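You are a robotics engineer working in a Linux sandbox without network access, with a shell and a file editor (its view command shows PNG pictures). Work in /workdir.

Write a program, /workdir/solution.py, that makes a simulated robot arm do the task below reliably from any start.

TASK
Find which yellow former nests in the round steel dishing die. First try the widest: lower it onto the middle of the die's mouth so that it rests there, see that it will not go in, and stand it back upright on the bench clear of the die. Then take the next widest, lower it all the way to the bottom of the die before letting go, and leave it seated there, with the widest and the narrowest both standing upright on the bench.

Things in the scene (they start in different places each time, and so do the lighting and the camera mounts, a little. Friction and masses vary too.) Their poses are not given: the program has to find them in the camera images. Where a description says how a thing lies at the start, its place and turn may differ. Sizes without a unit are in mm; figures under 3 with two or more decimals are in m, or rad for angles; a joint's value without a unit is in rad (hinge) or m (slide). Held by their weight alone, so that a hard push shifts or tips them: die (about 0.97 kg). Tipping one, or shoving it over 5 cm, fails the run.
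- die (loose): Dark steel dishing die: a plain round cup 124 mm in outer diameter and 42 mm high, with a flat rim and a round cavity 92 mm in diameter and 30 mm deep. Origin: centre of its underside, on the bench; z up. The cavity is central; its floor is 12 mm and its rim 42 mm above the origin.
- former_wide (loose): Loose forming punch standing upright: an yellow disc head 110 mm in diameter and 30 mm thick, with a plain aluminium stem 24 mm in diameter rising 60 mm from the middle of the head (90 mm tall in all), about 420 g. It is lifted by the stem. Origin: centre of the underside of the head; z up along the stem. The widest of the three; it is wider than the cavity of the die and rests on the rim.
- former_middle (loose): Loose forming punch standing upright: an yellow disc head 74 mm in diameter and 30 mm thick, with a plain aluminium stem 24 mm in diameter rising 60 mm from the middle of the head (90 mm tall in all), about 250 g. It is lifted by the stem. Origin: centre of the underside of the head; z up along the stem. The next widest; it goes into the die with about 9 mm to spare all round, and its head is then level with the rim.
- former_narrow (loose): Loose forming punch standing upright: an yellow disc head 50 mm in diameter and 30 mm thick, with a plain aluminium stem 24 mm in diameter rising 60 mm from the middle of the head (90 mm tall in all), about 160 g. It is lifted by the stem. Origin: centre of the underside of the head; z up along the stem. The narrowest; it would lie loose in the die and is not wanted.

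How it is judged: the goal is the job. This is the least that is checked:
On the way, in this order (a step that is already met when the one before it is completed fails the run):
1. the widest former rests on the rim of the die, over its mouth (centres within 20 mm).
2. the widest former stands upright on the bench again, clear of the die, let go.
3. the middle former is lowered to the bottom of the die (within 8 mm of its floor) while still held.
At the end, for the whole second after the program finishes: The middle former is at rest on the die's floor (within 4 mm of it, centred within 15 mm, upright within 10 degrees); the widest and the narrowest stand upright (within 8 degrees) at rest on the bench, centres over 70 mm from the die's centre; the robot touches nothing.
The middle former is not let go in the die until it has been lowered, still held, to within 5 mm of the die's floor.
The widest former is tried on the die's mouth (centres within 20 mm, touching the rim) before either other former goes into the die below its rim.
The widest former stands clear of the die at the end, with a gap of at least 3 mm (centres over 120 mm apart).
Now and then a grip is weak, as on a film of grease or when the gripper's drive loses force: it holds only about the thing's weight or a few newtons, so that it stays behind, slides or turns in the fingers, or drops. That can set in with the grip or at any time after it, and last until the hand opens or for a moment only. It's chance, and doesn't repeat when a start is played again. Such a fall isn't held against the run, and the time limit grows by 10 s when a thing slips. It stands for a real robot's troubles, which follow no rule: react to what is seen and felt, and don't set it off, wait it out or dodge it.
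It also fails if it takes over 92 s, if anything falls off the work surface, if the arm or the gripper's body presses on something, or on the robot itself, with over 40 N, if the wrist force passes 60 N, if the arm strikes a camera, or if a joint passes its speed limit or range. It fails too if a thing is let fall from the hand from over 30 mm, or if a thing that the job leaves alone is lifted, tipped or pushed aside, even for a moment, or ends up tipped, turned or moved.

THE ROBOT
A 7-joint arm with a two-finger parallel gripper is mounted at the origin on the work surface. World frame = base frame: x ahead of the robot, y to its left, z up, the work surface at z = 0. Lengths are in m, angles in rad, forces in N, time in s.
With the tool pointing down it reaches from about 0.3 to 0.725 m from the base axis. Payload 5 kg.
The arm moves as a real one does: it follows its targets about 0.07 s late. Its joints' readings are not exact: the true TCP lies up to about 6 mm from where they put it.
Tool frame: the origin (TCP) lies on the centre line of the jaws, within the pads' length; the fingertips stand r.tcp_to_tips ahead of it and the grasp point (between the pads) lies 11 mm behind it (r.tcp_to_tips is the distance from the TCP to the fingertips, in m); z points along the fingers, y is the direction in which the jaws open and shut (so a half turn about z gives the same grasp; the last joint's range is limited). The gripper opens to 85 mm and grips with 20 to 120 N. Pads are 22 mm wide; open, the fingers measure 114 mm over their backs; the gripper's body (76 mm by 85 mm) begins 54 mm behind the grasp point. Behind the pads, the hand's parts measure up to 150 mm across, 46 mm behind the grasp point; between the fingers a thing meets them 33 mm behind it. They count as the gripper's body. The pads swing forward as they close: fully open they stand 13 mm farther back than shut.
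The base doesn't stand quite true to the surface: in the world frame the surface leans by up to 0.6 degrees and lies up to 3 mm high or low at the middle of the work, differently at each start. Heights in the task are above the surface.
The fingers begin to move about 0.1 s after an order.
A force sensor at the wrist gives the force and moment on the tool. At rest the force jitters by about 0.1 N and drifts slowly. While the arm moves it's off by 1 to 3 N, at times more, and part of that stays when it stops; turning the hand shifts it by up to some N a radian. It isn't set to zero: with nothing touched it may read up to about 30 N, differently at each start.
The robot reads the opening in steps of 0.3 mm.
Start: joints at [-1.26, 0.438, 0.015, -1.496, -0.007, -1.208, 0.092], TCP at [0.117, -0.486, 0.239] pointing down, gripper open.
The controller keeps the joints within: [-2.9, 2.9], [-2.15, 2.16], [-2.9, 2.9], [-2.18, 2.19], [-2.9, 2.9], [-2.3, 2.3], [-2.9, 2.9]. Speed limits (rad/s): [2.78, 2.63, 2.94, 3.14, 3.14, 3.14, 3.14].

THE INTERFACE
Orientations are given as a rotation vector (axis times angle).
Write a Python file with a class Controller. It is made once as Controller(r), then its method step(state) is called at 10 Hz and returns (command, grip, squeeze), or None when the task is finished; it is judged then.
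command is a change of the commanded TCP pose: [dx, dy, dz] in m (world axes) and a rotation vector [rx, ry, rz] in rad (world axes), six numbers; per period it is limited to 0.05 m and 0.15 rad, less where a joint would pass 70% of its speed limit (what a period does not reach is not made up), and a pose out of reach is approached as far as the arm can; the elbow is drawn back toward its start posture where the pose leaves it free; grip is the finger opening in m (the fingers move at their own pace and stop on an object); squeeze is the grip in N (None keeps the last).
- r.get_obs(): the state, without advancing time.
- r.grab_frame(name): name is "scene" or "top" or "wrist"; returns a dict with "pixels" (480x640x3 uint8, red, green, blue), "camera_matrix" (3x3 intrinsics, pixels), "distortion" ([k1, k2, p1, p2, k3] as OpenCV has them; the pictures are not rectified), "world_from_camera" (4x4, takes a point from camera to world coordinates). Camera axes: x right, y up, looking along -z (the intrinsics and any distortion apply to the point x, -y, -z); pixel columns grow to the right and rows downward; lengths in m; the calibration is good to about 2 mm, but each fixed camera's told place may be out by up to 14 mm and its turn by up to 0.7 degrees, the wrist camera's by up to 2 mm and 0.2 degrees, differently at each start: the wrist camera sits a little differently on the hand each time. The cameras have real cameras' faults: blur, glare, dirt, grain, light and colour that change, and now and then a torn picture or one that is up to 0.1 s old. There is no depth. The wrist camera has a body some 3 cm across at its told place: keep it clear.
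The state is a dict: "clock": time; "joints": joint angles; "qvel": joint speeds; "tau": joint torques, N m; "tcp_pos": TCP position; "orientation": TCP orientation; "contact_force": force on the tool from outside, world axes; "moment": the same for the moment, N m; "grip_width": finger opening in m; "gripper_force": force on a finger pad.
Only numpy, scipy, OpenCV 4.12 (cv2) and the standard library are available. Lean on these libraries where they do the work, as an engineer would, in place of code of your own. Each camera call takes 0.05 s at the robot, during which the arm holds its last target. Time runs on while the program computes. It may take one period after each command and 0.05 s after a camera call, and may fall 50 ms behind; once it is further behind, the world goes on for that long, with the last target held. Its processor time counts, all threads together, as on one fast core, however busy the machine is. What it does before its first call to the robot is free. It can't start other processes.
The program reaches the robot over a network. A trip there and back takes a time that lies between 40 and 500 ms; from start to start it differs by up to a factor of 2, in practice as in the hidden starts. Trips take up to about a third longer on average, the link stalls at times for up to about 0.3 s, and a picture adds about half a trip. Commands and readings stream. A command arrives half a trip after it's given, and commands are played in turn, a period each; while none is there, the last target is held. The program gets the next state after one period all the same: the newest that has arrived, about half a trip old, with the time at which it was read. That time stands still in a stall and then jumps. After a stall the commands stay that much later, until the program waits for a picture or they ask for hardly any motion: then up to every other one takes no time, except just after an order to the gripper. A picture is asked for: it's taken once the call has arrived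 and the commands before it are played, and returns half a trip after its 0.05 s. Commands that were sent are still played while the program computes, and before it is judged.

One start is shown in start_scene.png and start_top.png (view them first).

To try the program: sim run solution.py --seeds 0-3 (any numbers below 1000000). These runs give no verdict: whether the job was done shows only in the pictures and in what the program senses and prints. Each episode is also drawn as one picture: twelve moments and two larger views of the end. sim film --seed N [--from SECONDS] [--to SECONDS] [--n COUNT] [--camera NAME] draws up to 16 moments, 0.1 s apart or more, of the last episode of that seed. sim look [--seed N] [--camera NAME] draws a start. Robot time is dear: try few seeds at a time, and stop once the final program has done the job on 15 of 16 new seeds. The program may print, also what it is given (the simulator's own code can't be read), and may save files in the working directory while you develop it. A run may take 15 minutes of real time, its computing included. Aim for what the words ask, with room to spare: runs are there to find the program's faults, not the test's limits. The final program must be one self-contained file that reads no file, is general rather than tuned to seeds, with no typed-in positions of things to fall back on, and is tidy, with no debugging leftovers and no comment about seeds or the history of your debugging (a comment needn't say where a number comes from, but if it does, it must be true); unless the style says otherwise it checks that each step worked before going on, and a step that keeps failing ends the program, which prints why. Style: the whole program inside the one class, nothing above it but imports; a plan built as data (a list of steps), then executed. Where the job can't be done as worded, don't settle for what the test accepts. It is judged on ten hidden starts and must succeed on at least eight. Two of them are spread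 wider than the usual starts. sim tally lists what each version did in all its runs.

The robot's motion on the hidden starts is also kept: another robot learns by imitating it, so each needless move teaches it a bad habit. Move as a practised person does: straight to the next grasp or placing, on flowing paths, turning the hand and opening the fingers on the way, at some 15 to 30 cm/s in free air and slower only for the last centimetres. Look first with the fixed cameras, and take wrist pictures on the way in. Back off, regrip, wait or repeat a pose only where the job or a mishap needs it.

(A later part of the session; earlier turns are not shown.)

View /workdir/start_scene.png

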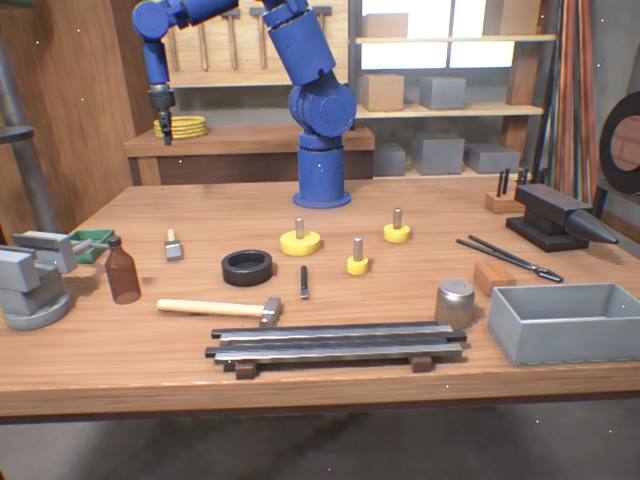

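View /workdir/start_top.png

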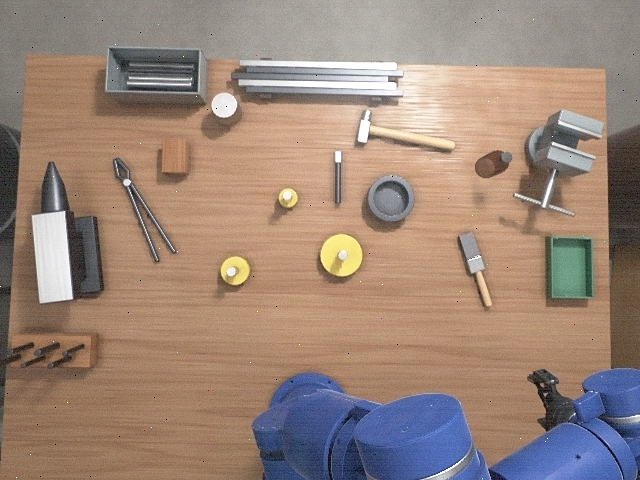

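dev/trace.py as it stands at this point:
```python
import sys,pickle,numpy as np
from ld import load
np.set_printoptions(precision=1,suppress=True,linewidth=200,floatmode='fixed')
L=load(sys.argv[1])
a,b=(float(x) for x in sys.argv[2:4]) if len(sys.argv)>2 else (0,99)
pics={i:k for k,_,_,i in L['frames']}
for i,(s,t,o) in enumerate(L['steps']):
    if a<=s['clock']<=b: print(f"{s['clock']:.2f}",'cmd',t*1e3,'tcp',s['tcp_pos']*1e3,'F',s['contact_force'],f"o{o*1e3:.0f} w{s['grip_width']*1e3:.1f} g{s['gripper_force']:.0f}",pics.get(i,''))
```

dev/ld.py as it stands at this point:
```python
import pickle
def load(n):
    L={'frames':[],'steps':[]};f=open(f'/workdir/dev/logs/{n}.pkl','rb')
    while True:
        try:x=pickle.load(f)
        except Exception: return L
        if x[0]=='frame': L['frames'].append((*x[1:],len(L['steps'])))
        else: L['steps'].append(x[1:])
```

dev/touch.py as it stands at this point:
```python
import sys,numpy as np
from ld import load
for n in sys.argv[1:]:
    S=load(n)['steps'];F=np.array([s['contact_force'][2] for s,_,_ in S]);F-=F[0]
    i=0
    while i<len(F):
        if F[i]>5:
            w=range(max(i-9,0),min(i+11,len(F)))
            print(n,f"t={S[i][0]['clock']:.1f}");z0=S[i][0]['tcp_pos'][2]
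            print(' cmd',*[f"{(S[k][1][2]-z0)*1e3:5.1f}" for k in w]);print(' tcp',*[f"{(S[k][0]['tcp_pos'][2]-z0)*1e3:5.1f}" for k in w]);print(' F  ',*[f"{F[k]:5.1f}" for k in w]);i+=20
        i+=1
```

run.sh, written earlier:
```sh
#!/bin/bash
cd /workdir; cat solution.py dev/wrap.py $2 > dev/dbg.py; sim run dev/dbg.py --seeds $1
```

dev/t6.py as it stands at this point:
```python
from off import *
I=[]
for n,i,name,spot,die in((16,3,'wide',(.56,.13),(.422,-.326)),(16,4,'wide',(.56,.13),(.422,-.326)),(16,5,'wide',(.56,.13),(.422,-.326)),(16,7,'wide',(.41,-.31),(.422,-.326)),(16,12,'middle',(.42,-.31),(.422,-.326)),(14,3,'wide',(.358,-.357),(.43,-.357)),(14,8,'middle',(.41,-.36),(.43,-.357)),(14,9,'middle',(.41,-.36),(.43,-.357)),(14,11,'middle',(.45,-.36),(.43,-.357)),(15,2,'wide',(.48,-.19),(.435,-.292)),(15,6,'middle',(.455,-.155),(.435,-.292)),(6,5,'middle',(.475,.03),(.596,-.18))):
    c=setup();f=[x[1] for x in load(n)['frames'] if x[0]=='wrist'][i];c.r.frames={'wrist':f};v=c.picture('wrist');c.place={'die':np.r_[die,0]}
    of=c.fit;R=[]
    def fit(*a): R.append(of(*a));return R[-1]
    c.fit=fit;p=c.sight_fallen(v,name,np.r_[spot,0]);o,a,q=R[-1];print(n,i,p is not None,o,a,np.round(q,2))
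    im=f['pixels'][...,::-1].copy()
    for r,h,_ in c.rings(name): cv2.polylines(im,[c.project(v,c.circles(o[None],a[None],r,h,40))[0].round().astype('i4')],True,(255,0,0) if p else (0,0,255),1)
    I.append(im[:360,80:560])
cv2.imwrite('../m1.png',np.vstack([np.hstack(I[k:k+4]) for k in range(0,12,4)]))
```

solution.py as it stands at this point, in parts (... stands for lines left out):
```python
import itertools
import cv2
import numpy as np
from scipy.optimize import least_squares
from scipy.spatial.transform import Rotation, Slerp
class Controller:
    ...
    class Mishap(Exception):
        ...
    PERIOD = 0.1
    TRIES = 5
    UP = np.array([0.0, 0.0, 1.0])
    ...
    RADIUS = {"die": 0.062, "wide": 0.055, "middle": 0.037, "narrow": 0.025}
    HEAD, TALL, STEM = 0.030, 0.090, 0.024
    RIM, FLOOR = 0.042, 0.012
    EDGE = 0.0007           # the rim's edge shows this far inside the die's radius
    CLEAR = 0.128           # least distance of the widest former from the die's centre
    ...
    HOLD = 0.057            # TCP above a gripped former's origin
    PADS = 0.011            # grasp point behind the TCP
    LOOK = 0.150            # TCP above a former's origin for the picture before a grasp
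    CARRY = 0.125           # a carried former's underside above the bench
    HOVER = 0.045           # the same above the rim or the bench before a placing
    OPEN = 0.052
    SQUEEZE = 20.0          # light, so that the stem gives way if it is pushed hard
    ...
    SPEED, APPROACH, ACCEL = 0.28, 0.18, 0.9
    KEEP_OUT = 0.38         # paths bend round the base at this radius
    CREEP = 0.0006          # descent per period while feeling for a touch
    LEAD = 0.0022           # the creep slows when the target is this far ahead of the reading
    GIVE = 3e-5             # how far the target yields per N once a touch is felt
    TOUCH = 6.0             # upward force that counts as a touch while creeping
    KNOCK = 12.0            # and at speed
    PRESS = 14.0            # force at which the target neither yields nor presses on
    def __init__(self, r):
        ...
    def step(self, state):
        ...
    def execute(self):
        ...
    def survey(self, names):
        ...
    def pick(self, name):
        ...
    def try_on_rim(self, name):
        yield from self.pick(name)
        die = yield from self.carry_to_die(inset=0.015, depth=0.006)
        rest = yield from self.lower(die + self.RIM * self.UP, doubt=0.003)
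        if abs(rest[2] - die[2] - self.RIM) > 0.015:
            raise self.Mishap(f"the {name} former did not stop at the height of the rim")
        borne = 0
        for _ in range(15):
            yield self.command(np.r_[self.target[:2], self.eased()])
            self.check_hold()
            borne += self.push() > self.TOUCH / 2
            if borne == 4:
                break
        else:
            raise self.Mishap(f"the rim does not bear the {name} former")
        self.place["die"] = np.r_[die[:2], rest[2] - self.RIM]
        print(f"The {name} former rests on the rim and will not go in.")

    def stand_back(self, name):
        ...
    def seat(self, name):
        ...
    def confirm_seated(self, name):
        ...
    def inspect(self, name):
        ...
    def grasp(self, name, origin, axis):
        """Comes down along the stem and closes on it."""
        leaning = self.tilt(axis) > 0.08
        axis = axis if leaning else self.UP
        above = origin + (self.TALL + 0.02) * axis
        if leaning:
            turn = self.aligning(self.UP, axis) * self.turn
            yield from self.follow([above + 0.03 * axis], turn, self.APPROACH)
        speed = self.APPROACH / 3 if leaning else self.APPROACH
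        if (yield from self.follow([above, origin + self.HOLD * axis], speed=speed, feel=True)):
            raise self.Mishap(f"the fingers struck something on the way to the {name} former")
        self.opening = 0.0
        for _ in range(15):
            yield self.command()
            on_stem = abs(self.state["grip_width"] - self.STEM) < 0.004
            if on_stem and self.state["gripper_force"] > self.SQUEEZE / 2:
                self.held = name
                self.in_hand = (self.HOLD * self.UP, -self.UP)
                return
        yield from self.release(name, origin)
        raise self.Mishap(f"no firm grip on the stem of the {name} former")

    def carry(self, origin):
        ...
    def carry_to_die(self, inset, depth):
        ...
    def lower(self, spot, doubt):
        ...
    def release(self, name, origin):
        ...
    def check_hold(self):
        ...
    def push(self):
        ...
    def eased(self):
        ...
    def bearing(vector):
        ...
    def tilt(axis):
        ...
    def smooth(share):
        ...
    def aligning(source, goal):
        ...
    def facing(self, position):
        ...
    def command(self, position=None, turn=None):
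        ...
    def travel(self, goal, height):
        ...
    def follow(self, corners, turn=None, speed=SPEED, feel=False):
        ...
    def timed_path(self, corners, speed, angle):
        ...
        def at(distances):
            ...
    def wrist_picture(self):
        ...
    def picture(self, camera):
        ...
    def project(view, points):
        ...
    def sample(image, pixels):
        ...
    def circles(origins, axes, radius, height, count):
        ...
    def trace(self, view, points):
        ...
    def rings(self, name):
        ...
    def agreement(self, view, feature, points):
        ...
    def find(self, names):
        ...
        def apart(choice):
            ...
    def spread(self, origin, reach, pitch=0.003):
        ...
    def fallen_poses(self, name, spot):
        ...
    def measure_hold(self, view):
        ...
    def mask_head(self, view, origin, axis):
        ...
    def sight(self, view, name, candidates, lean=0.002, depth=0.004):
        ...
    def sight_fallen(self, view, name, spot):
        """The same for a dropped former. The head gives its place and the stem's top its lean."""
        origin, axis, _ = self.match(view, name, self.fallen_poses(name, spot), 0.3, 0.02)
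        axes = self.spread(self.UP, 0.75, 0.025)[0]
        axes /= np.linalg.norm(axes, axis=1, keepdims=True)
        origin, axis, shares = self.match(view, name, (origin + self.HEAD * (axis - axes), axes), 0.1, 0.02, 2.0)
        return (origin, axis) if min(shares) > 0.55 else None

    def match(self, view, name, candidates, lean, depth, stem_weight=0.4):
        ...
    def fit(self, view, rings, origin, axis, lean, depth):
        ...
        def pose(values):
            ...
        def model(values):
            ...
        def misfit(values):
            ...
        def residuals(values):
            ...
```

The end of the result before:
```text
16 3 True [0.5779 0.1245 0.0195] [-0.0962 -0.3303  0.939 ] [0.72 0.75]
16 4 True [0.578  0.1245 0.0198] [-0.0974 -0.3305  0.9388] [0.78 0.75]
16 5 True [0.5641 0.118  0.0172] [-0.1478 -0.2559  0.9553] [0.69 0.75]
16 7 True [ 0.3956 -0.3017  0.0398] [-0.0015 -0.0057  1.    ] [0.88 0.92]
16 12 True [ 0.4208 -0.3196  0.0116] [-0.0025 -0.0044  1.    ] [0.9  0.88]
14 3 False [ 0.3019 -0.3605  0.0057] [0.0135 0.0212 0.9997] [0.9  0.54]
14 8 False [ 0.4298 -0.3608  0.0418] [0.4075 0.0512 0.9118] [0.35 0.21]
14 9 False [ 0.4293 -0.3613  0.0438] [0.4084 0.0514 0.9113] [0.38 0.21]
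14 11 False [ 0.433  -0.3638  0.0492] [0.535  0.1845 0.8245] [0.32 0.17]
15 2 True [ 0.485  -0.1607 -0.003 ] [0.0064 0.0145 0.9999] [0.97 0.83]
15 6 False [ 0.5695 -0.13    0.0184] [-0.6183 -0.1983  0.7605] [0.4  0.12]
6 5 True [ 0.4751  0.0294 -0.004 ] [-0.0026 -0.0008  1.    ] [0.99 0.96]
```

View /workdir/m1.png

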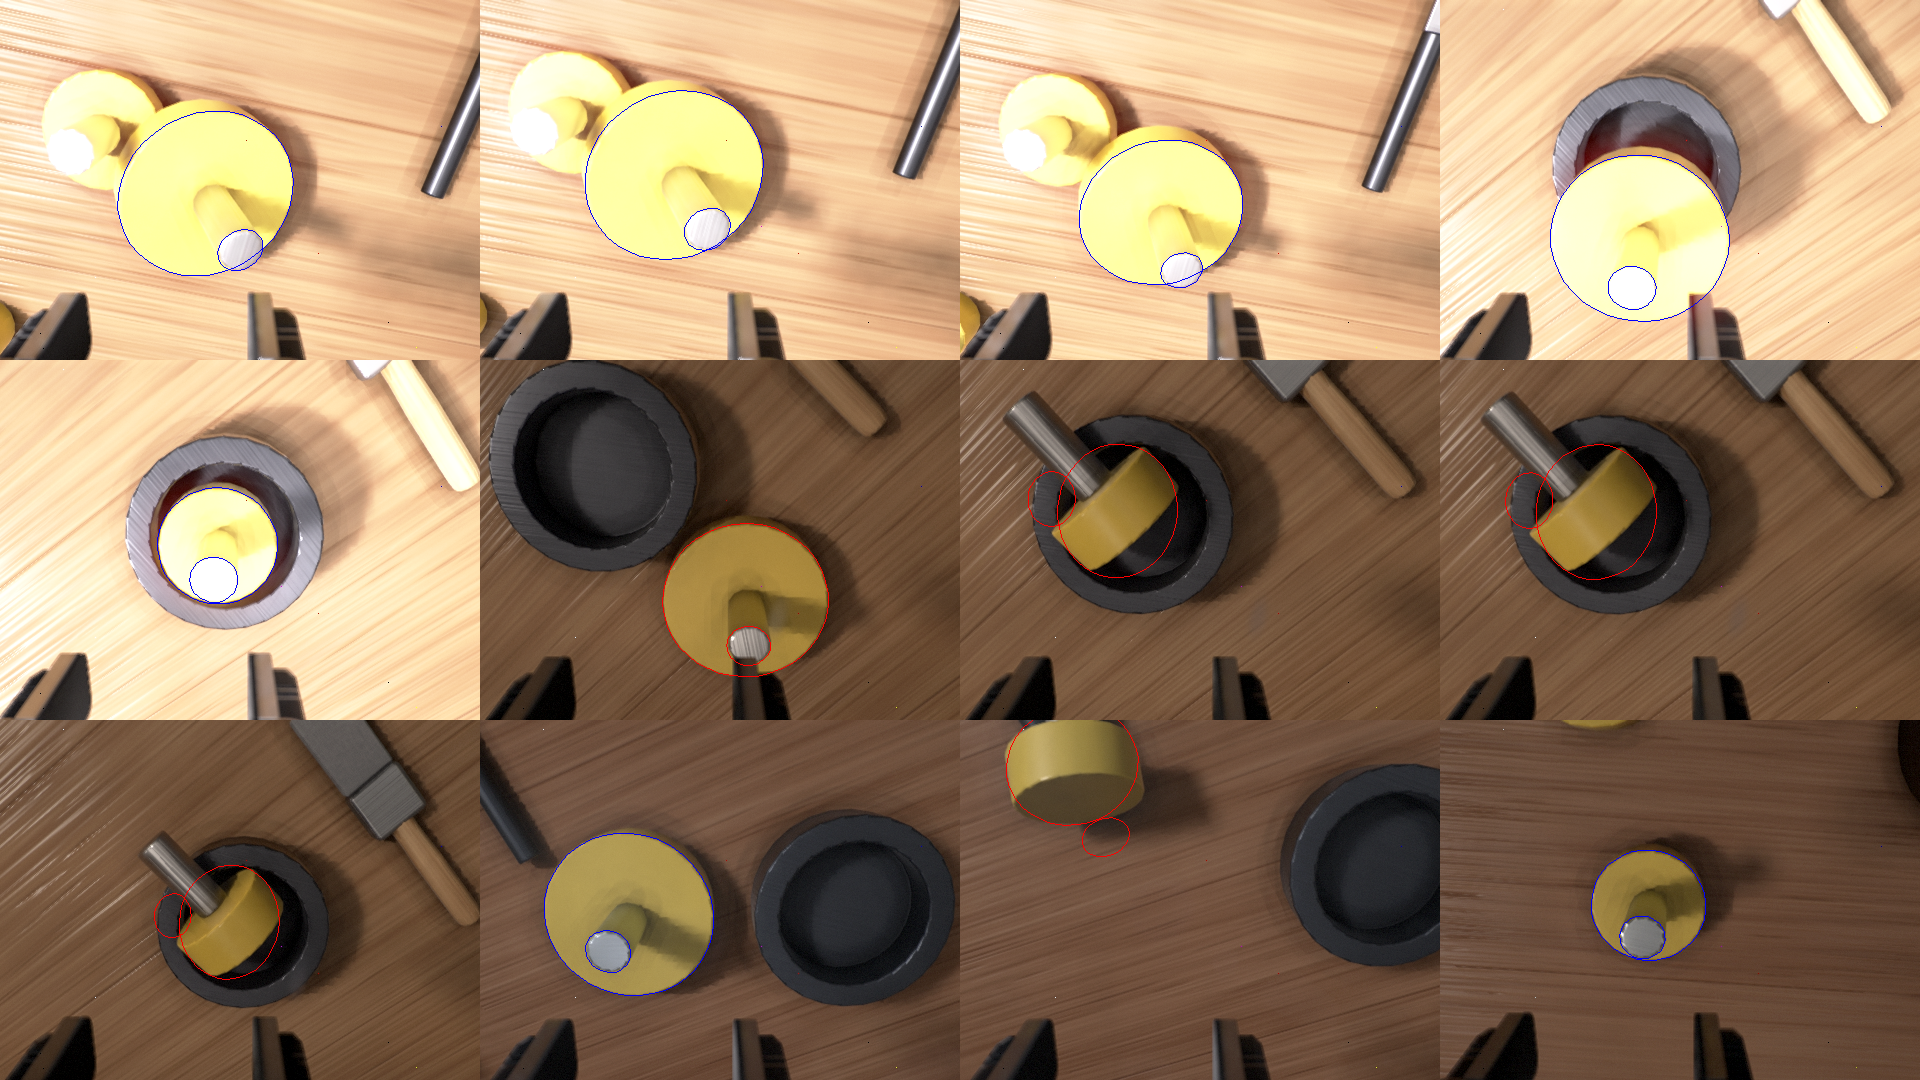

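```bash
cd /workdir; sed -i 's/if min(shares) > 0.55 else/if shares[0] > 0.55 and shares[1] > 0.4 else/' solution.py; dev/run.sh 24 dev/lean.py
```

```text
seed 24: ran (58.63 s, 0.83 s of it while the program computed)
  peaks (forces smoothed over 0.04 s; joint_speed as a share of its limit): {'wrist_N': 52.06, 'joint_speed': 0.41}
  printed:
    log 17
      3.9 fit R55 [509.2 -59.8  -0.6] [ 0. -0.] [1.   0.38]
    6.3 s, try_on_rim: the wide former slipped out of the fingers
      7.7 fit R55 [510.5 -58.9  -0.1] [-0.003  0.001] [1.   0.83]
      7.7 fit R55 [510.5 -58.9  -0. ] [-0.003  0.001] [1.   0.79]
      11.9 fit R55 [ 417.6 -314.9   86.1] [0.006 0.001] [0.64 0.46]
        hold [ 0.4 -1.8 57.5] [ 0.003 -0.003]
      11.9 fit R61 [ 422.1 -325.8   -4. ] [-0. -0.] [1.]
    17.3 s, try_on_rim: staged
      18.4 fit R55 [577.3 124.3  18.1] [-0.063 -0.308] [0.72 0.12]
      18.4 fit R55 [578.  124.4  19.4] [-0.091 -0.333] [0.74 0.83]
      24.6 fit R55 [ 406.7 -318.1   82.2] [0.009 0.004] [0.64 0.38]
        hold [-0.4 -1.6 57.1] [ 0.002 -0.003]
      24.6 fit R61 [ 422.2 -325.7   -4.5] [-0. -0.] [1.]
        lower 1.9s doubt 3.0 [0.  0.  1.2]
    28.0 s, try_on_rim: the rim does not bear the wide former
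      29.3 fit R55 [ 411.  -316.3   83.6] [0.007 0.003] [0.61 0.42]
        hold [-0.9 -1.6 59.3] [ 0.008 -0.008]
      29.3 fit R61 [ 422.  -325.6   -4. ] [-0. -0.] [1.]
        lower 2.1s doubt 3.0 [0.  0.  0.4]
    The wide former rests on the rim and will not go in.
      34.2 fit R55 [509.7 -61.1  45.4] [0.007 0.005] [0.69 0.38]
        hold [-0.8 -1.7 59.6] [ 0.008 -0.005]
        lower 2.0s doubt 2.0 [ 0.   0.  -0.6]
      38.6 fit R37 [599.6 188.7   1.1] [-0.001 -0.   ] [0.78 0.62]
      43.5 fit R37 [ 427.2 -322.4   83.9] [-0.016  0.006] [0.5 0.5]
        hold [ 2.4 -1.7 55.9] [-0.017  0.001]
      43.5 fit R61 [ 422.2 -325.8   -3.8] [-0. -0.] [1.]
    46.4 s, seat: staged
      47.5 fit R37 [ 412.5 -330.6   28.5] [0.38  0.275] [0.72 0.08]
      47.5 fit R37 [ 426.  -309.4   41.2] [ 0.013 -0.501] [0.4  0.17]
    47.5 s, seat: the middle former is out of sight or has toppled
      48.6 fit R37 [ 413.1 -330.5   27.5] [0.357 0.277] [0.76 0.  ]
      48.6 fit R37 [ 423.2 -308.9   30.5] [-0.003 -0.519] [0.56 0.46]
      53.6 fit R37 [ 420.5 -320.    74.4] [ 0.027 -0.02 ] [0.54 0.58]
        hold [-2.1 -1.5 63.1] [ 0.027 -0.003]
      53.6 fit R61 [ 423.7 -323.    -4. ] [-0. -0.] [1.]
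        lower 2.0s doubt 2.0 [0.  0.  0.9]
      57.3 fit R37 [ 424.1 -324.9   10. ] [-0.    -0.001] [0.85 0.96]
    Done: the middle former nests in the die.
seed 24 drawn, picture: /workdir/pics/film_20_24.png
1 run
```

```bash
cd /workdir; python3 dev/trace.py 17 25.8 28.4; python3 dev/trace.py 17 50 52.5; python3 - <<'E'
import sys;sys.path.insert(0,'dev')
from ld import load
import cv2,numpy as np
F=[x[1]['pixels'][...,::-1] for x in load(17)['frames'] if x[0]=='wrist']
cv2.imwrite('m1.png',np.hstack(F[-4:-1]))
E
```

View /workdir/m1.png

```text
25.82 cmd [ 421.5 -327.3   95.8] tcp [ 421.3 -327.5   96.0] F [-2.1 -1.8  6.3] o0 w23.4 g25 
25.92 cmd [ 421.5 -327.3   95.5] tcp [ 421.4 -327.6   96.0] F [-1.6 -0.9  2.7] o0 w23.4 g24 
26.02 cmd [ 421.5 -327.3   95.2] tcp [ 421.4 -327.6   96.1] F [-1.8 -1.3  2.6] o0 w23.4 g24 
26.12 cmd [ 421.5 -327.3   94.9] tcp [ 421.5 -327.6   96.1] F [-1.7 -1.2  2.0] o0 w23.4 g24 
26.21 cmd [ 421.5 -327.3   94.6] tcp [ 421.5 -327.6   96.0] F [-2.2 -1.4  4.0] o0 w23.4 g24 
26.32 cmd [ 421.5 -327.3   95.7] tcp [ 421.5 -327.8   95.9] F [-3.3 -1.2  8.0] o0 w23.4 g25 
26.41 cmd [ 421.5 -327.3   95.9] tcp [ 421.5 -327.8   95.8] F [-3.5  0.2 13.8] o0 w23.4 g25 
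26.50 cmd [ 421.5 -327.3   96.0] tcp [ 421.5 -327.8   95.8] F [-4.1  1.3 17.5] o0 w23.4 g26 
26.61 cmd [ 421.5 -327.3   95.7] tcp [ 421.7 -327.7   96.0] F [-1.9 -0.6  1.8] o0 w23.4 g24 
26.72 cmd [ 421.5 -327.3   95.8] tcp [ 421.8 -327.6   96.3] F [-0.8 -1.4 -1.1] o0 w23.4 g24 
26.80 cmd [ 421.5 -327.3   95.8] tcp [ 421.8 -327.6   96.3] F [-1.0 -1.5 -1.0] o0 w23.4 g24 
26.92 cmd [ 421.5 -327.3   95.8] tcp [ 421.6 -327.6   96.2] F [-0.7 -1.9  0.3] o0 w23.4 g24 
27.02 cmd [ 421.5 -327.3   95.8] tcp [ 421.5 -327.6   96.2] F [-1.0 -1.3 -0.8] o0 w23.4 g24 
27.12 cmd [ 421.5 -327.3   95.8] tcp [ 421.5 -327.5   96.3] F [-1.3 -1.4 -1.3] o0 w23.4 g24 
27.20 cmd [ 421.5 -327.3   96.0] tcp [ 421.4 -327.5   96.3] F [-0.8 -1.4  0.5] o0 w23.4 g24 
27.30 cmd [ 421.5 -327.3   96.0] tcp [ 421.4 -327.5   96.4] F [-0.9 -1.4  0.5] o0 w23.4 g24 
27.42 cmd [ 421.5 -327.3   96.0] tcp [ 421.4 -327.5   96.4] F [-0.9 -1.5  0.3] o0 w23.4 g24 
27.52 cmd [ 421.5 -327.3   96.1] tcp [ 421.7 -327.7   96.5] F [-1.2 -1.7  0.3] o0 w23.4 g24 
27.61 cmd [ 421.5 -327.3   96.1] tcp [ 421.7 -327.7   96.5] F [-1.0 -1.5  0.3] o0 w23.4 g24 
27.70 cmd [ 421.5 -327.3   96.2] tcp [ 421.7 -327.7   96.6] F [-1.0 -1.6  0.2] o0 w23.4 g24 
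27.70 cmd [ 421.5 -327.3   96.2] tcp [ 421.7 -327.7   96.6] F [-1.0 -1.6  0.2] o0 w23.4 g24 
27.70 cmd [ 421.5 -327.3   96.2] tcp [ 421.7 -327.7   96.6] F [-1.0 -1.6  0.2] o0 w23.4 g24 
28.02 cmd [ 421.5 -327.3   97.0] tcp [ 421.7 -327.7   96.7] F [-1.4 -1.9  0.5] o0 w23.4 g24 
28.12 cmd [ 421.5 -327.3  102.0] tcp [ 421.7 -327.7   96.7] F [-1.2 -0.9  0.4] o0 w23.4 g24 
28.21 cmd [ 421.1 -327.0  113.9] tcp [ 421.7 -328.0   96.7] F [-1.8 -2.3  3.8] o0 w23.4 g25 
28.31 cmd [ 419.0 -325.3  129.3] tcp [ 421.6 -327.7   96.7] F [-0.8 -1.7  1.7] o0 w23.4 g24 
50.04 cmd [ 422.8 -373.5  137.0] tcp [ 421.9 -379.5  145.6] F [-0.9 -2.5  1.5] o52 w51.9 g0 
50.14 cmd [ 422.8 -370.5  132.1] tcp [ 422.2 -379.3  146.2] F [-0.3 -1.1  1.9] o52 w51.9 g0 
50.26 cmd [ 422.8 -367.5  127.1] tcp [ 421.1 -379.0  147.5] F [-2.0 -1.4  2.9] o52 w51.9 g0 
50.33 cmd [ 422.8 -364.5  122.1] tcp [ 421.4 -377.8  146.2] F [-1.6 -1.3  3.0] o52 w51.9 g0 
50.46 cmd [ 422.9 -361.5  117.2] tcp [ 421.8 -374.2  140.0] F [-0.9 -3.4  2.6] o52 w51.9 g0 
50.55 cmd [ 422.9 -358.5  112.2] tcp [ 422.0 -371.8  135.2] F [-1.0 -0.5  2.9] o52 w51.9 g0 
50.67 cmd [ 422.9 -355.5  107.3] tcp [ 422.3 -369.0  129.0] F [-1.4 -2.0  2.5] o52 w51.9 g0 
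50.74 cmd [ 422.9 -352.5  102.3] tcp [ 422.8 -366.5  125.3] F [-1.8 -1.0  2.7] o52 w51.9 g0 
50.83 cmd [ 422.9 -349.5   97.3] tcp [ 422.6 -364.1  121.1] F [-1.2 -0.4  2.1] o52 w51.9 g0 
50.94 cmd [ 422.9 -346.4   92.4] tcp [ 422.5 -360.7  115.3] F [-1.2 -1.3  2.2] o52 w51.9 g0 
51.06 cmd [ 423.0 -343.4   87.4] tcp [ 422.8 -356.9  109.6] F [-1.2 -1.9  1.7] o52 w51.9 g0 
51.16 cmd [ 423.0 -340.6   82.8] tcp [ 423.0 -353.8  104.6] F [-0.9 -1.3  2.4] o52 w51.9 g0 
51.23 cmd [ 423.0 -338.8   79.9] tcp [ 423.0 -351.8  101.3] F [-1.0 -1.5  2.3] o52 w51.9 g0 
51.36 cmd [ 423.0 -338.4   79.2] tcp [ 423.0 -347.9   94.9] F [-1.1 -1.6  2.6] o52 w51.9 g0 
51.44 cmd [ 423.0 -338.4   79.2] tcp [ 423.1 -345.5   90.9] F [-1.9 -1.7  1.7] o0 w51.9 g0 
51.55 cmd [ 423.0 -338.4   79.2] tcp [ 423.2 -342.4   86.1] F [-1.2 -1.0  2.4] o0 w51.9 g0 
51.65 cmd [ 423.0 -338.4   79.2] tcp [ 423.1 -340.0   82.6] F [-1.1 -0.8  2.4] o0 w51.9 g0 
51.75 cmd [ 423.0 -338.4   79.2] tcp [ 423.0 -339.0   81.0] F [-1.5 -1.4  2.3] o0 w51.9 g0 
51.86 cmd [ 423.0 -338.4   79.2] tcp [ 423.2 -339.1   80.8] F [-0.9 -1.4  2.4] o0 w49.6 g0 
51.95 cmd [ 423.0 -338.4   79.2] tcp [ 423.2 -339.1   80.8] F [-1.0 -1.4  2.2] o0 w36.4 g0 
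52.06 cmd [ 423.0 -338.4   79.6] tcp [ 423.3 -339.1   80.7] F [-0.5 -1.4 -0.6] o0 w23.4 g23 
52.14 cmd [ 423.0 -338.4   82.1] tcp [ 423.1 -338.8   80.5] F [-1.2 -3.9  1.0] o0 w23.4 g23 
52.26 cmd [ 423.0 -338.4   88.4] tcp [ 423.5 -338.5   80.3] F [-2.4 -4.5  3.1] o0 w23.4 g24 
52.36 cmd [ 423.0 -338.2   98.8] tcp [ 423.8 -338.2   80.3] F [-2.0 -4.2  2.5] o0 w23.4 g24 
52.46 cmd [ 422.9 -337.5  112.4] tcp [ 423.7 -338.2   79.0] F [ -4.6 -16.5  50.6] o0 w23.4 g28
```

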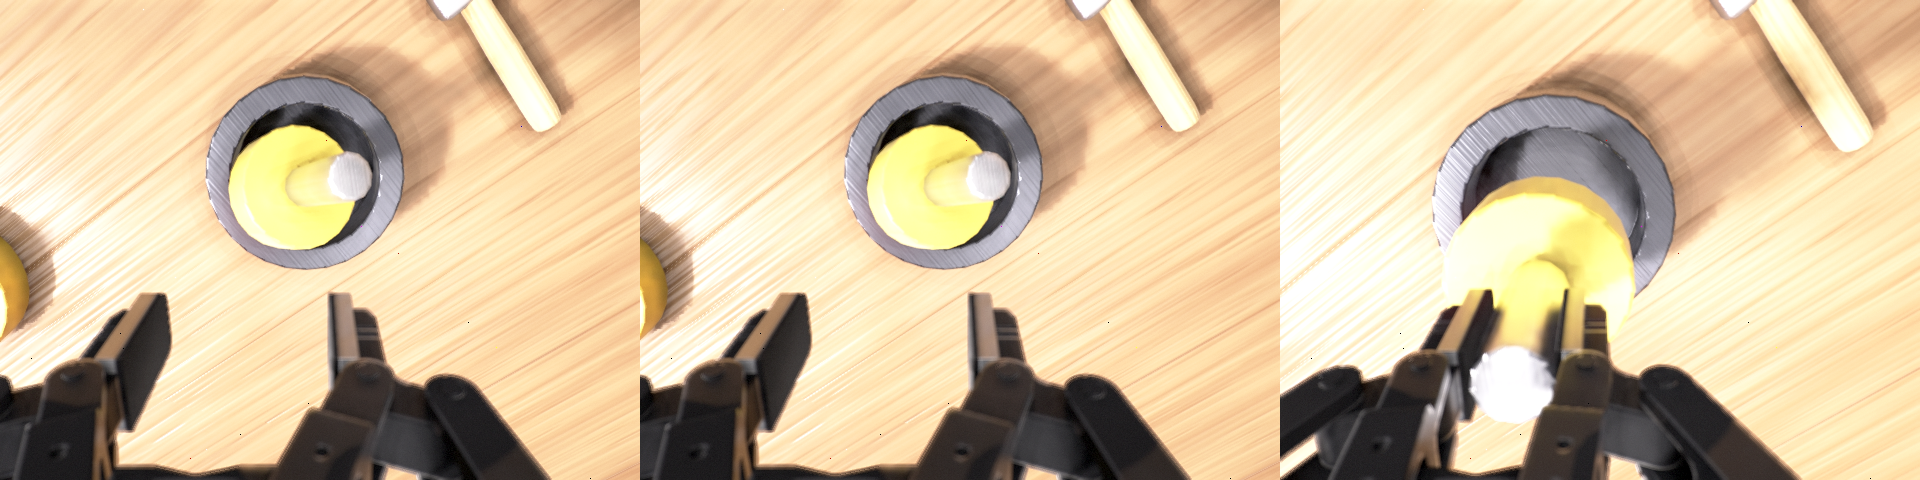

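```bash
cd /workdir; python3 - <<'E'
s=open('solution.py').read()
def rep(a,b):
    global s
    assert a in s,a
    s=s.replace(a,b)
rep('''            yield self.command(np.r_[self.target[:2], self.eased()])
            self.check_hold()
''','''            level = self.eased() if self.push() > self.TOUCH else self.target[2] - self.CREEP / 2
            yield self.command(np.r_[self.target[:2], level])
            self.check_hold()
''')
rep('''                self.in_hand = (self.HOLD * self.UP, -self.UP)
                return
''','''                self.in_hand = (self.HOLD * self.UP, -self.UP)
                if leaning:  # lift it free before the hand turns back
                    yield from self.follow([self.target + self.HEAD * self.UP], speed=speed)
                return
''')
rep('''        origin, axis, shares = self.match(view, name, (origin + self.HEAD * (axis - axes), axes), 0.1, 0.02, 2.0)
''','''        for _ in range(2):
            origins = origin + self.HEAD * (axis - axes)
            origin, axis, shares = self.match(view, name, (origins, axes), 0.1, 0.02, stem_weight=1.5)
''')
open('solution.py','w').write(s)
E
cd dev; sed -i "s/(6,5,'middle',(.475,.03),(.596,-.18)))/(17,-4,'middle',(.42,-.31),(.422,-.326)),(17,-3,'middle',(.42,-.31),(.422,-.326)))/" t6.py; python3 t6.py; cd ..; dev/run.sh 100-103; python3 dev/touch.py 18 19 20 21 | grep -v tcp
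```

```text
16 3 True [0.5779 0.1244 0.0195] [-0.0956 -0.33    0.9391] [0.72 0.67]
16 4 True [0.578  0.1245 0.0198] [-0.0964 -0.3313  0.9386] [0.78 0.79]
16 5 True [0.5641 0.118  0.0171] [-0.1475 -0.2557  0.9554] [0.69 0.75]
16 7 True [ 0.3956 -0.3017  0.0398] [-0.001 -0.005  1.   ] [0.88 0.92]
16 12 False [ 0.4138 -0.3224  0.02  ] [0.3671 0.0145 0.9301] [0.9  0.21]
14 3 True [ 0.3019 -0.3605  0.0057] [0.0135 0.0208 0.9997] [0.92 0.62]
14 8 False [ 0.4233 -0.3482  0.0546] [ 0.493  -0.5102  0.7048] [0.32 0.42]
14 9 False [ 0.4294 -0.3621  0.0448] [0.3988 0.0733 0.9141] [0.33 0.25]
14 11 False [ 0.432  -0.3659  0.0543] [0.5628 0.2198 0.7968] [0.31 0.33]
15 2 True [ 0.4851 -0.1607 -0.0029] [0.0067 0.0148 0.9999] [0.97 0.88]
15 6 False [ 0.5689 -0.1322  0.0168] [-0.6021 -0.1149  0.7901] [0.47 0.17]
17 -4 False [ 0.4243 -0.3106  0.0377] [ 0.0656 -0.4163  0.9069] [0.6  0.21]
17 -3 False [ 0.4243 -0.3106  0.0378] [ 0.0652 -0.4176  0.9063] [0.62 0.21]
seed 100: ran (26.38 s, 0.21 s of it while the program computed)
  peaks (forces smoothed over 0.04 s; joint_speed as a share of its limit): {'wrist_N': 42.64, 'joint_speed': 0.34}
  printed:
    log 19
      4.3 fit R55 [664.7  -7.3  -2.9] [0.    0.001] [1.   0.58]
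      8.4 fit R55 [ 444.8 -275.8   84.7] [0.002 0.009] [0.76 0.46]
        hold [ 2.7  0.3 56.5] [-0.003 -0.009]
      8.4 fit R61 [ 448.8 -282.3   -1.2] [-0.  0.] [1.]
        lower 2.0s doubt 3.0 [0. 0. 0.]
    The wide former rests on the rim and will not go in.
      13.4 fit R55 [664.4  -9.3  43.3] [-0.003  0.008] [0.79 0.42]
        hold [ 2.6  0.2 56.4] [-0.002 -0.007]
        lower 1.8s doubt 2.0 [ 0.  0. -0.]
      17.6 fit R37 [438.3 -24.5  -2.5] [0.    0.002] [0.88 0.88]
      21.4 fit R37 [ 452.  -280.8   87.4] [-0.003  0.009] [0.74 0.67]
        hold [ 2.2  0.2 55.6] [-0.007 -0.01 ]
      21.4 fit R61 [ 448.8 -282.4   -1.1] [0. 0.] [0.98]
        lower 2.1s doubt 2.0 [ 0.   0.  -0.5]
      25.0 fit R37 [ 449.  -283.2   11.5] [0.    0.002] [0.88 0.83]
    Done: the middle former nests in the die.
seed 101: ran (31.18 s, 0.27 s of it while the program computed)
  peaks (forces smoothed over 0.04 s; joint_speed as a share of its limit): {'wrist_N': 21.62, 'joint_speed': 0.26}
  printed:
    log 20
      5.0 fit R55 [494.5 311.6  -4.7] [-0.001  0.001] [1.   0.54]
      10.4 fit R55 [ 618.4 -296.6   82.1] [-0.009  0.005] [0.81 0.29]
        hold [ 3.   0.7 57.5] [-0.012  0.001]
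      10.4 fit R61 [ 626.2 -308.7    0.2] [-0.  0.] [1.]
        lower 2.4s doubt 3.0 [ 0.   0.  -0.9]
    The wide former rests on the rim and will not go in.
      17.3 fit R55 [497.  309.3  44. ] [-0.018  0.008] [0.78 0.5 ]
        hold [ 2.8  0.8 57.3] [-0.006 -0.012]
        lower 1.6s doubt 2.0 [0.  0.  0.5]
      21.6 fit R37 [692.1  21.6  -2.6] [-0.001  0.002] [0.88 0.58]
      25.6 fit R37 [ 625.1 -312.4   86.6] [-0.017  0.02 ] [0.67 0.67]
        hold [ 1.4  0.7 56.5] [-0.026 -0.008]
      25.6 fit R61 [ 626.  -308.8   -0.7] [-0.  0.] [1.]
        lower 2.5s doubt 2.0 [ 0.   0.  -1.1]
      29.8 fit R37 [ 626.  -309.9   13.4] [-0.001  0.002] [0.78 0.67]
    Done: the middle former nests in the die.
seed 102: ran (29.31 s, 0.21 s of it while the program computed)
  peaks (forces smoothed over 0.04 s; joint_speed as a share of its limit): {'wrist_N': 49.54, 'joint_speed': 0.26}
  printed:
    log 21
      4.5 fit R55 [621.  145.2  -4.7] [-0. -0.] [0.93 0.62]
      9.4 fit R55 [ 366.  -268.4   84.6] [-0.005  0.01 ] [0.72 0.29]
        hold [ 3.  -0.1 56.6] [-0.008 -0.003]
      9.4 fit R61 [ 366.7 -272.4   -5.8] [0. 0.] [0.93]
        lower 2.1s doubt 3.0 [ 0.   0.  -0.5]
    The wide former rests on the rim and will not go in.
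      15.1 fit R55 [621.1 142.1  41.7] [-0.013 -0.005] [0.74 0.38]
        hold [ 2.8 -0.2 56.9] [-0.012  0.006]
        lower 1.6s doubt 2.0 [ 0.  0. -0.]
      19.0 fit R37 [558.7 343.8  -4.9] [-0.002  0.   ] [0.86 0.79]
      24.2 fit R37 [ 371.  -271.3   83.4] [-0.004  0.014] [0.67 0.46]
        hold [ 2.4  0.1 55.2] [-0.01  -0.012]
      24.2 fit R61 [ 366.6 -272.4   -6.1] [0. 0.] [0.98]
        lower 2.2s doubt 2.0 [ 0.   0.  -0.8]
      28.0 fit R37 [ 366.  -272.5    3.5] [-0.     0.001] [0.88 0.58]
    Done: the middle former nests in the die.
seed 103: ran (26.72 s, 0.21 s of it while the program computed)
  peaks (forces smoothed over 0.04 s; joint_speed as a share of its limit): {'wrist_N': 40.45, 'joint_speed': 0.36}
  printed:
    log 18
      4.0 fit R55 [ 563.1 -111.5   -3.7] [-0.001  0.001] [1.   0.62]
      8.0 fit R55 [ 477.  -365.    83.2] [-0.     0.014] [0.72 0.5 ]
        hold [ 2.7  1.3 56.4] [-0.01  -0.012]
      8.0 fit R61 [ 482.2 -373.9   -4.1] [-0. -0.] [1.]
        lower 2.3s doubt 3.0 [ 0.   0.  -0.2]
    The wide former rests on the rim and will not go in.
      13.0 fit R55 [ 563.4 -113.2   43.1] [-0.012  0.018] [0.72 0.33]
        hold [ 2.6  1.3 56.4] [-0.013 -0.014]
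        lower 1.7s doubt 2.0 [ 0.   0.  -0.1]
      16.9 fit R37 [708.9 -18.   -5.3] [-0.001  0.002] [0.88 0.67]
      21.5 fit R37 [ 482.4 -375.5   82.7] [-0.004  0.019] [0.68 0.5 ]
        hold [ 2.1  1.3 55.5] [-0.018 -0.013]
      21.5 fit R61 [ 482.1 -373.9   -4.3] [0. 0.] [1.]
        lower 2.3s doubt 2.0 [ 0.   0.  -0.6]
      25.4 fit R37 [ 481.3 -374.1    6.4] [-0.     0.001] [0.88 0.79]
    Done: the middle former nests in the die.
seed 100 drawn, picture: /workdir/pics/film_24_100.png
seed 101 drawn, picture: /workdir/pics/film_24_101.png
seed 102 drawn, picture: /workdir/pics/film_24_102.png
seed 103 drawn, picture: /workdir/pics/film_24_103.png
4 run
18 t=10.2
 cmd   0.4  -0.2  -0.5  -0.8  -1.1  -1.4  -1.7  -2.0  -2.3   0.5   0.5   0.6   0.6   0.7   1.6   6.7  19.4  39.6  62.1  78.6
 F    -4.7  -4.7  -4.8  -4.7  -4.5  -4.3  -4.4  -4.7  -1.4  27.0  27.8  29.0  31.9  35.0  36.9  38.3  34.0  34.3  -5.9  -6.1
18 t=14.7
 cmd   2.3   1.7   1.1   0.8   0.2  -0.4  -0.7  -0.2  -0.2  -0.2  -0.2  -0.2   0.7   5.9  18.8  39.7  65.1  87.8 102.4 108.3
 F    -5.3  -5.2  -4.7  -4.7  -4.8  -4.4  -2.3   1.9   2.5   5.5  -2.8  -3.2  -0.0  -0.3   0.2  -0.3  -0.6   0.2  -0.5   0.0
18 t=18.5
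 cmd   5.3   0.9   0.1   0.1   0.1   0.1   0.1   0.1   0.1   1.0   6.0  18.5  38.8  64.4  90.4 112.0 125.3 130.2 130.4 130.4
 F     0.6  -1.2  -0.7  -1.3  -0.9  -0.1  -0.1  -0.1  -0.1   5.7   5.6   6.8   6.3   3.4  -3.2  -5.4  -4.0  -3.4  -2.5  -1.0
18 t=23.7
 cmd   1.3   1.0   0.7   0.1  -0.2  -0.5  -0.8  -1.1  -1.4   0.0   0.0   0.0   0.0   0.8   5.5  17.1  36.1  58.9  77.9  89.5
 F    -3.0  -2.5  -2.7  -3.2  -2.8  -2.8  -2.7  -2.6   2.7  12.1  17.8  23.8  27.2   0.1   0.0  -0.1  -0.1  -1.1  -1.8   0.6
19 t=10.6
 cmd   0.7   0.1  -0.2  -0.5  -0.8  -1.1  -0.1  -0.1  -0.1  -0.1  -0.1  -0.1   0.8   6.3  19.7  40.8  63.2  78.1  83.9  84.2
 F    -3.9  -4.1  -4.0  -3.6  -4.0  -4.3   2.8   3.6   4.9   5.6   6.3   7.2  10.7  15.0  18.9  19.4  -5.9  -5.5  -3.2  -2.6
19 t=15.0
 cmd   2.8   2.2   1.6   1.0   0.7   0.4  -0.2  -0.5  -0.8  -0.1  -0.0  -0.0  -0.0  -0.0  -0.0   0.8   5.8  18.3  38.6  63.7
 F    -4.2  -4.4  -4.0  -3.8  -4.0  -3.9  -3.8  -3.8   1.3   6.7  10.2  15.8   4.2  -1.1  -0.3   0.1   0.3   0.3   0.1  -0.0
19 t=23.4
 cmd   2.3   1.7   1.1   0.8   0.2  -0.1  -0.4  -0.7  -0.1   0.1   0.1   0.1   0.1   0.8   5.5  17.1  36.0  58.8  77.7  89.3
 F    -1.7  -1.4  -1.8  -1.9  -1.4  -1.6  -1.7  -1.9   4.8  14.2  25.1  33.0  44.5   0.3  -0.0   0.1  -0.5   0.3   1.5  -0.1
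20 t=6.6
 cmd   4.7   0.0  -0.7  -0.7  -0.7  -0.7  -0.7  -0.7   0.2   5.5  18.2  38.8  64.7  90.8 112.0 124.7 128.8 128.9 128.9 128.9
 F     0.4  -0.4   0.1  -0.0  -0.1   0.0   0.0  -0.7  -2.7   6.6   6.6  -3.1  -3.5  -5.7  -3.8  -2.6  -1.4  -1.8  -3.3  -0.4
20 t=12.7
 cmd   0.6   0.3  -0.0  -0.3  -0.6  -0.9  -1.2  -1.8  -0.2  -0.1  -0.0  -0.3  -0.6  -0.9  -1.2  -1.5  -1.8  -0.1   0.8   6.1
 F    -3.3  -3.2  -3.2  -3.3  -3.3  -1.7  -3.5  -2.8   4.7   8.0  10.4  -3.4  -3.4  -3.4  -1.7  -0.2   2.6   6.6   9.0   6.0
20 t=18.7
 cmd   3.2   2.3   1.7   1.1   0.5  -0.1  -0.7  -1.0  -0.0  -0.0  -0.0  -0.0  -0.0   0.9   6.3  19.6  41.1  66.9  89.0 102.5
 F    -4.1  -5.6  -3.6  -3.2  -3.0  -3.1  -3.4  -0.5   4.0   9.1   6.7  -2.2  -3.0   0.3   0.2  -0.7   0.3  -0.5  -2.3  -0.4
20 t=23.1
 cmd  15.3   5.2   1.0   0.3   0.3   0.3   0.3   0.3   0.3   1.2   6.6  19.8  41.3  67.8  94.0 114.1 125.1 127.9 127.9 127.9
 F     1.2   1.2   0.2   0.6  -1.1   0.2   0.3   0.2   2.1  14.3  11.6   3.9  -0.3  -4.1  -3.0  -4.0  -1.7  -0.6   0.8  -1.1
20 t=28.0
 cmd   1.0   0.7   0.4   0.1  -0.2  -0.5  -0.8  -1.1  -1.7   0.1   0.1   0.1   0.1   0.1   0.9   5.5  17.0  35.7  58.2  76.9
 F    -1.6  -2.4  -2.4  -2.2  -2.3  -2.1  -2.0  -2.1  -1.9  16.8  17.1  18.4  20.7  -0.9  -0.2  -0.1  -0.2  -0.1  -0.9  -0.9
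21 t=11.4
 cmd   1.9   1.3   0.7   0.1  -0.2  -0.5  -0.8  -1.1  -1.4   0.2   0.4   0.5   0.7   0.7   1.6   6.6  19.2  39.4  62.4  79.7
 F    -4.3  -4.4  -3.8  -4.4  -4.2  -4.2  -4.4  -4.1  -1.6  15.8  24.0  30.6  34.8  37.9  37.9  36.1  39.7  44.5  -2.9  -6.3
21 t=16.6
 cmd   3.6   2.8   2.2   1.6   1.0   0.4  -0.2  -0.5  -0.8  -0.0  -0.0  -0.0  -0.0   0.8   5.6  17.5  37.0  61.4  84.0  99.4
 F    -5.5  -4.9  -4.5  -4.2  -4.0  -4.5  -4.4  -4.2   1.7   9.6  12.5   8.5  -0.6  -0.3  -0.0   0.1  -0.4  -0.8  -2.5  -1.8
21 t=26.2
 cmd   2.5   1.9   1.3   0.7   0.1  -0.2  -0.5  -0.8  -1.1  -0.1   0.5   0.5   0.5   0.5   1.3   5.9  17.5  36.5  59.2  78.1
 F    -3.4  -3.2  -2.9  -3.4  -3.2  -3.2  -3.1  -2.8  -0.4   7.9  33.2  41.1  36.7  38.0  -1.1   0.3   0.1  -0.9  -1.6  -1.7
```

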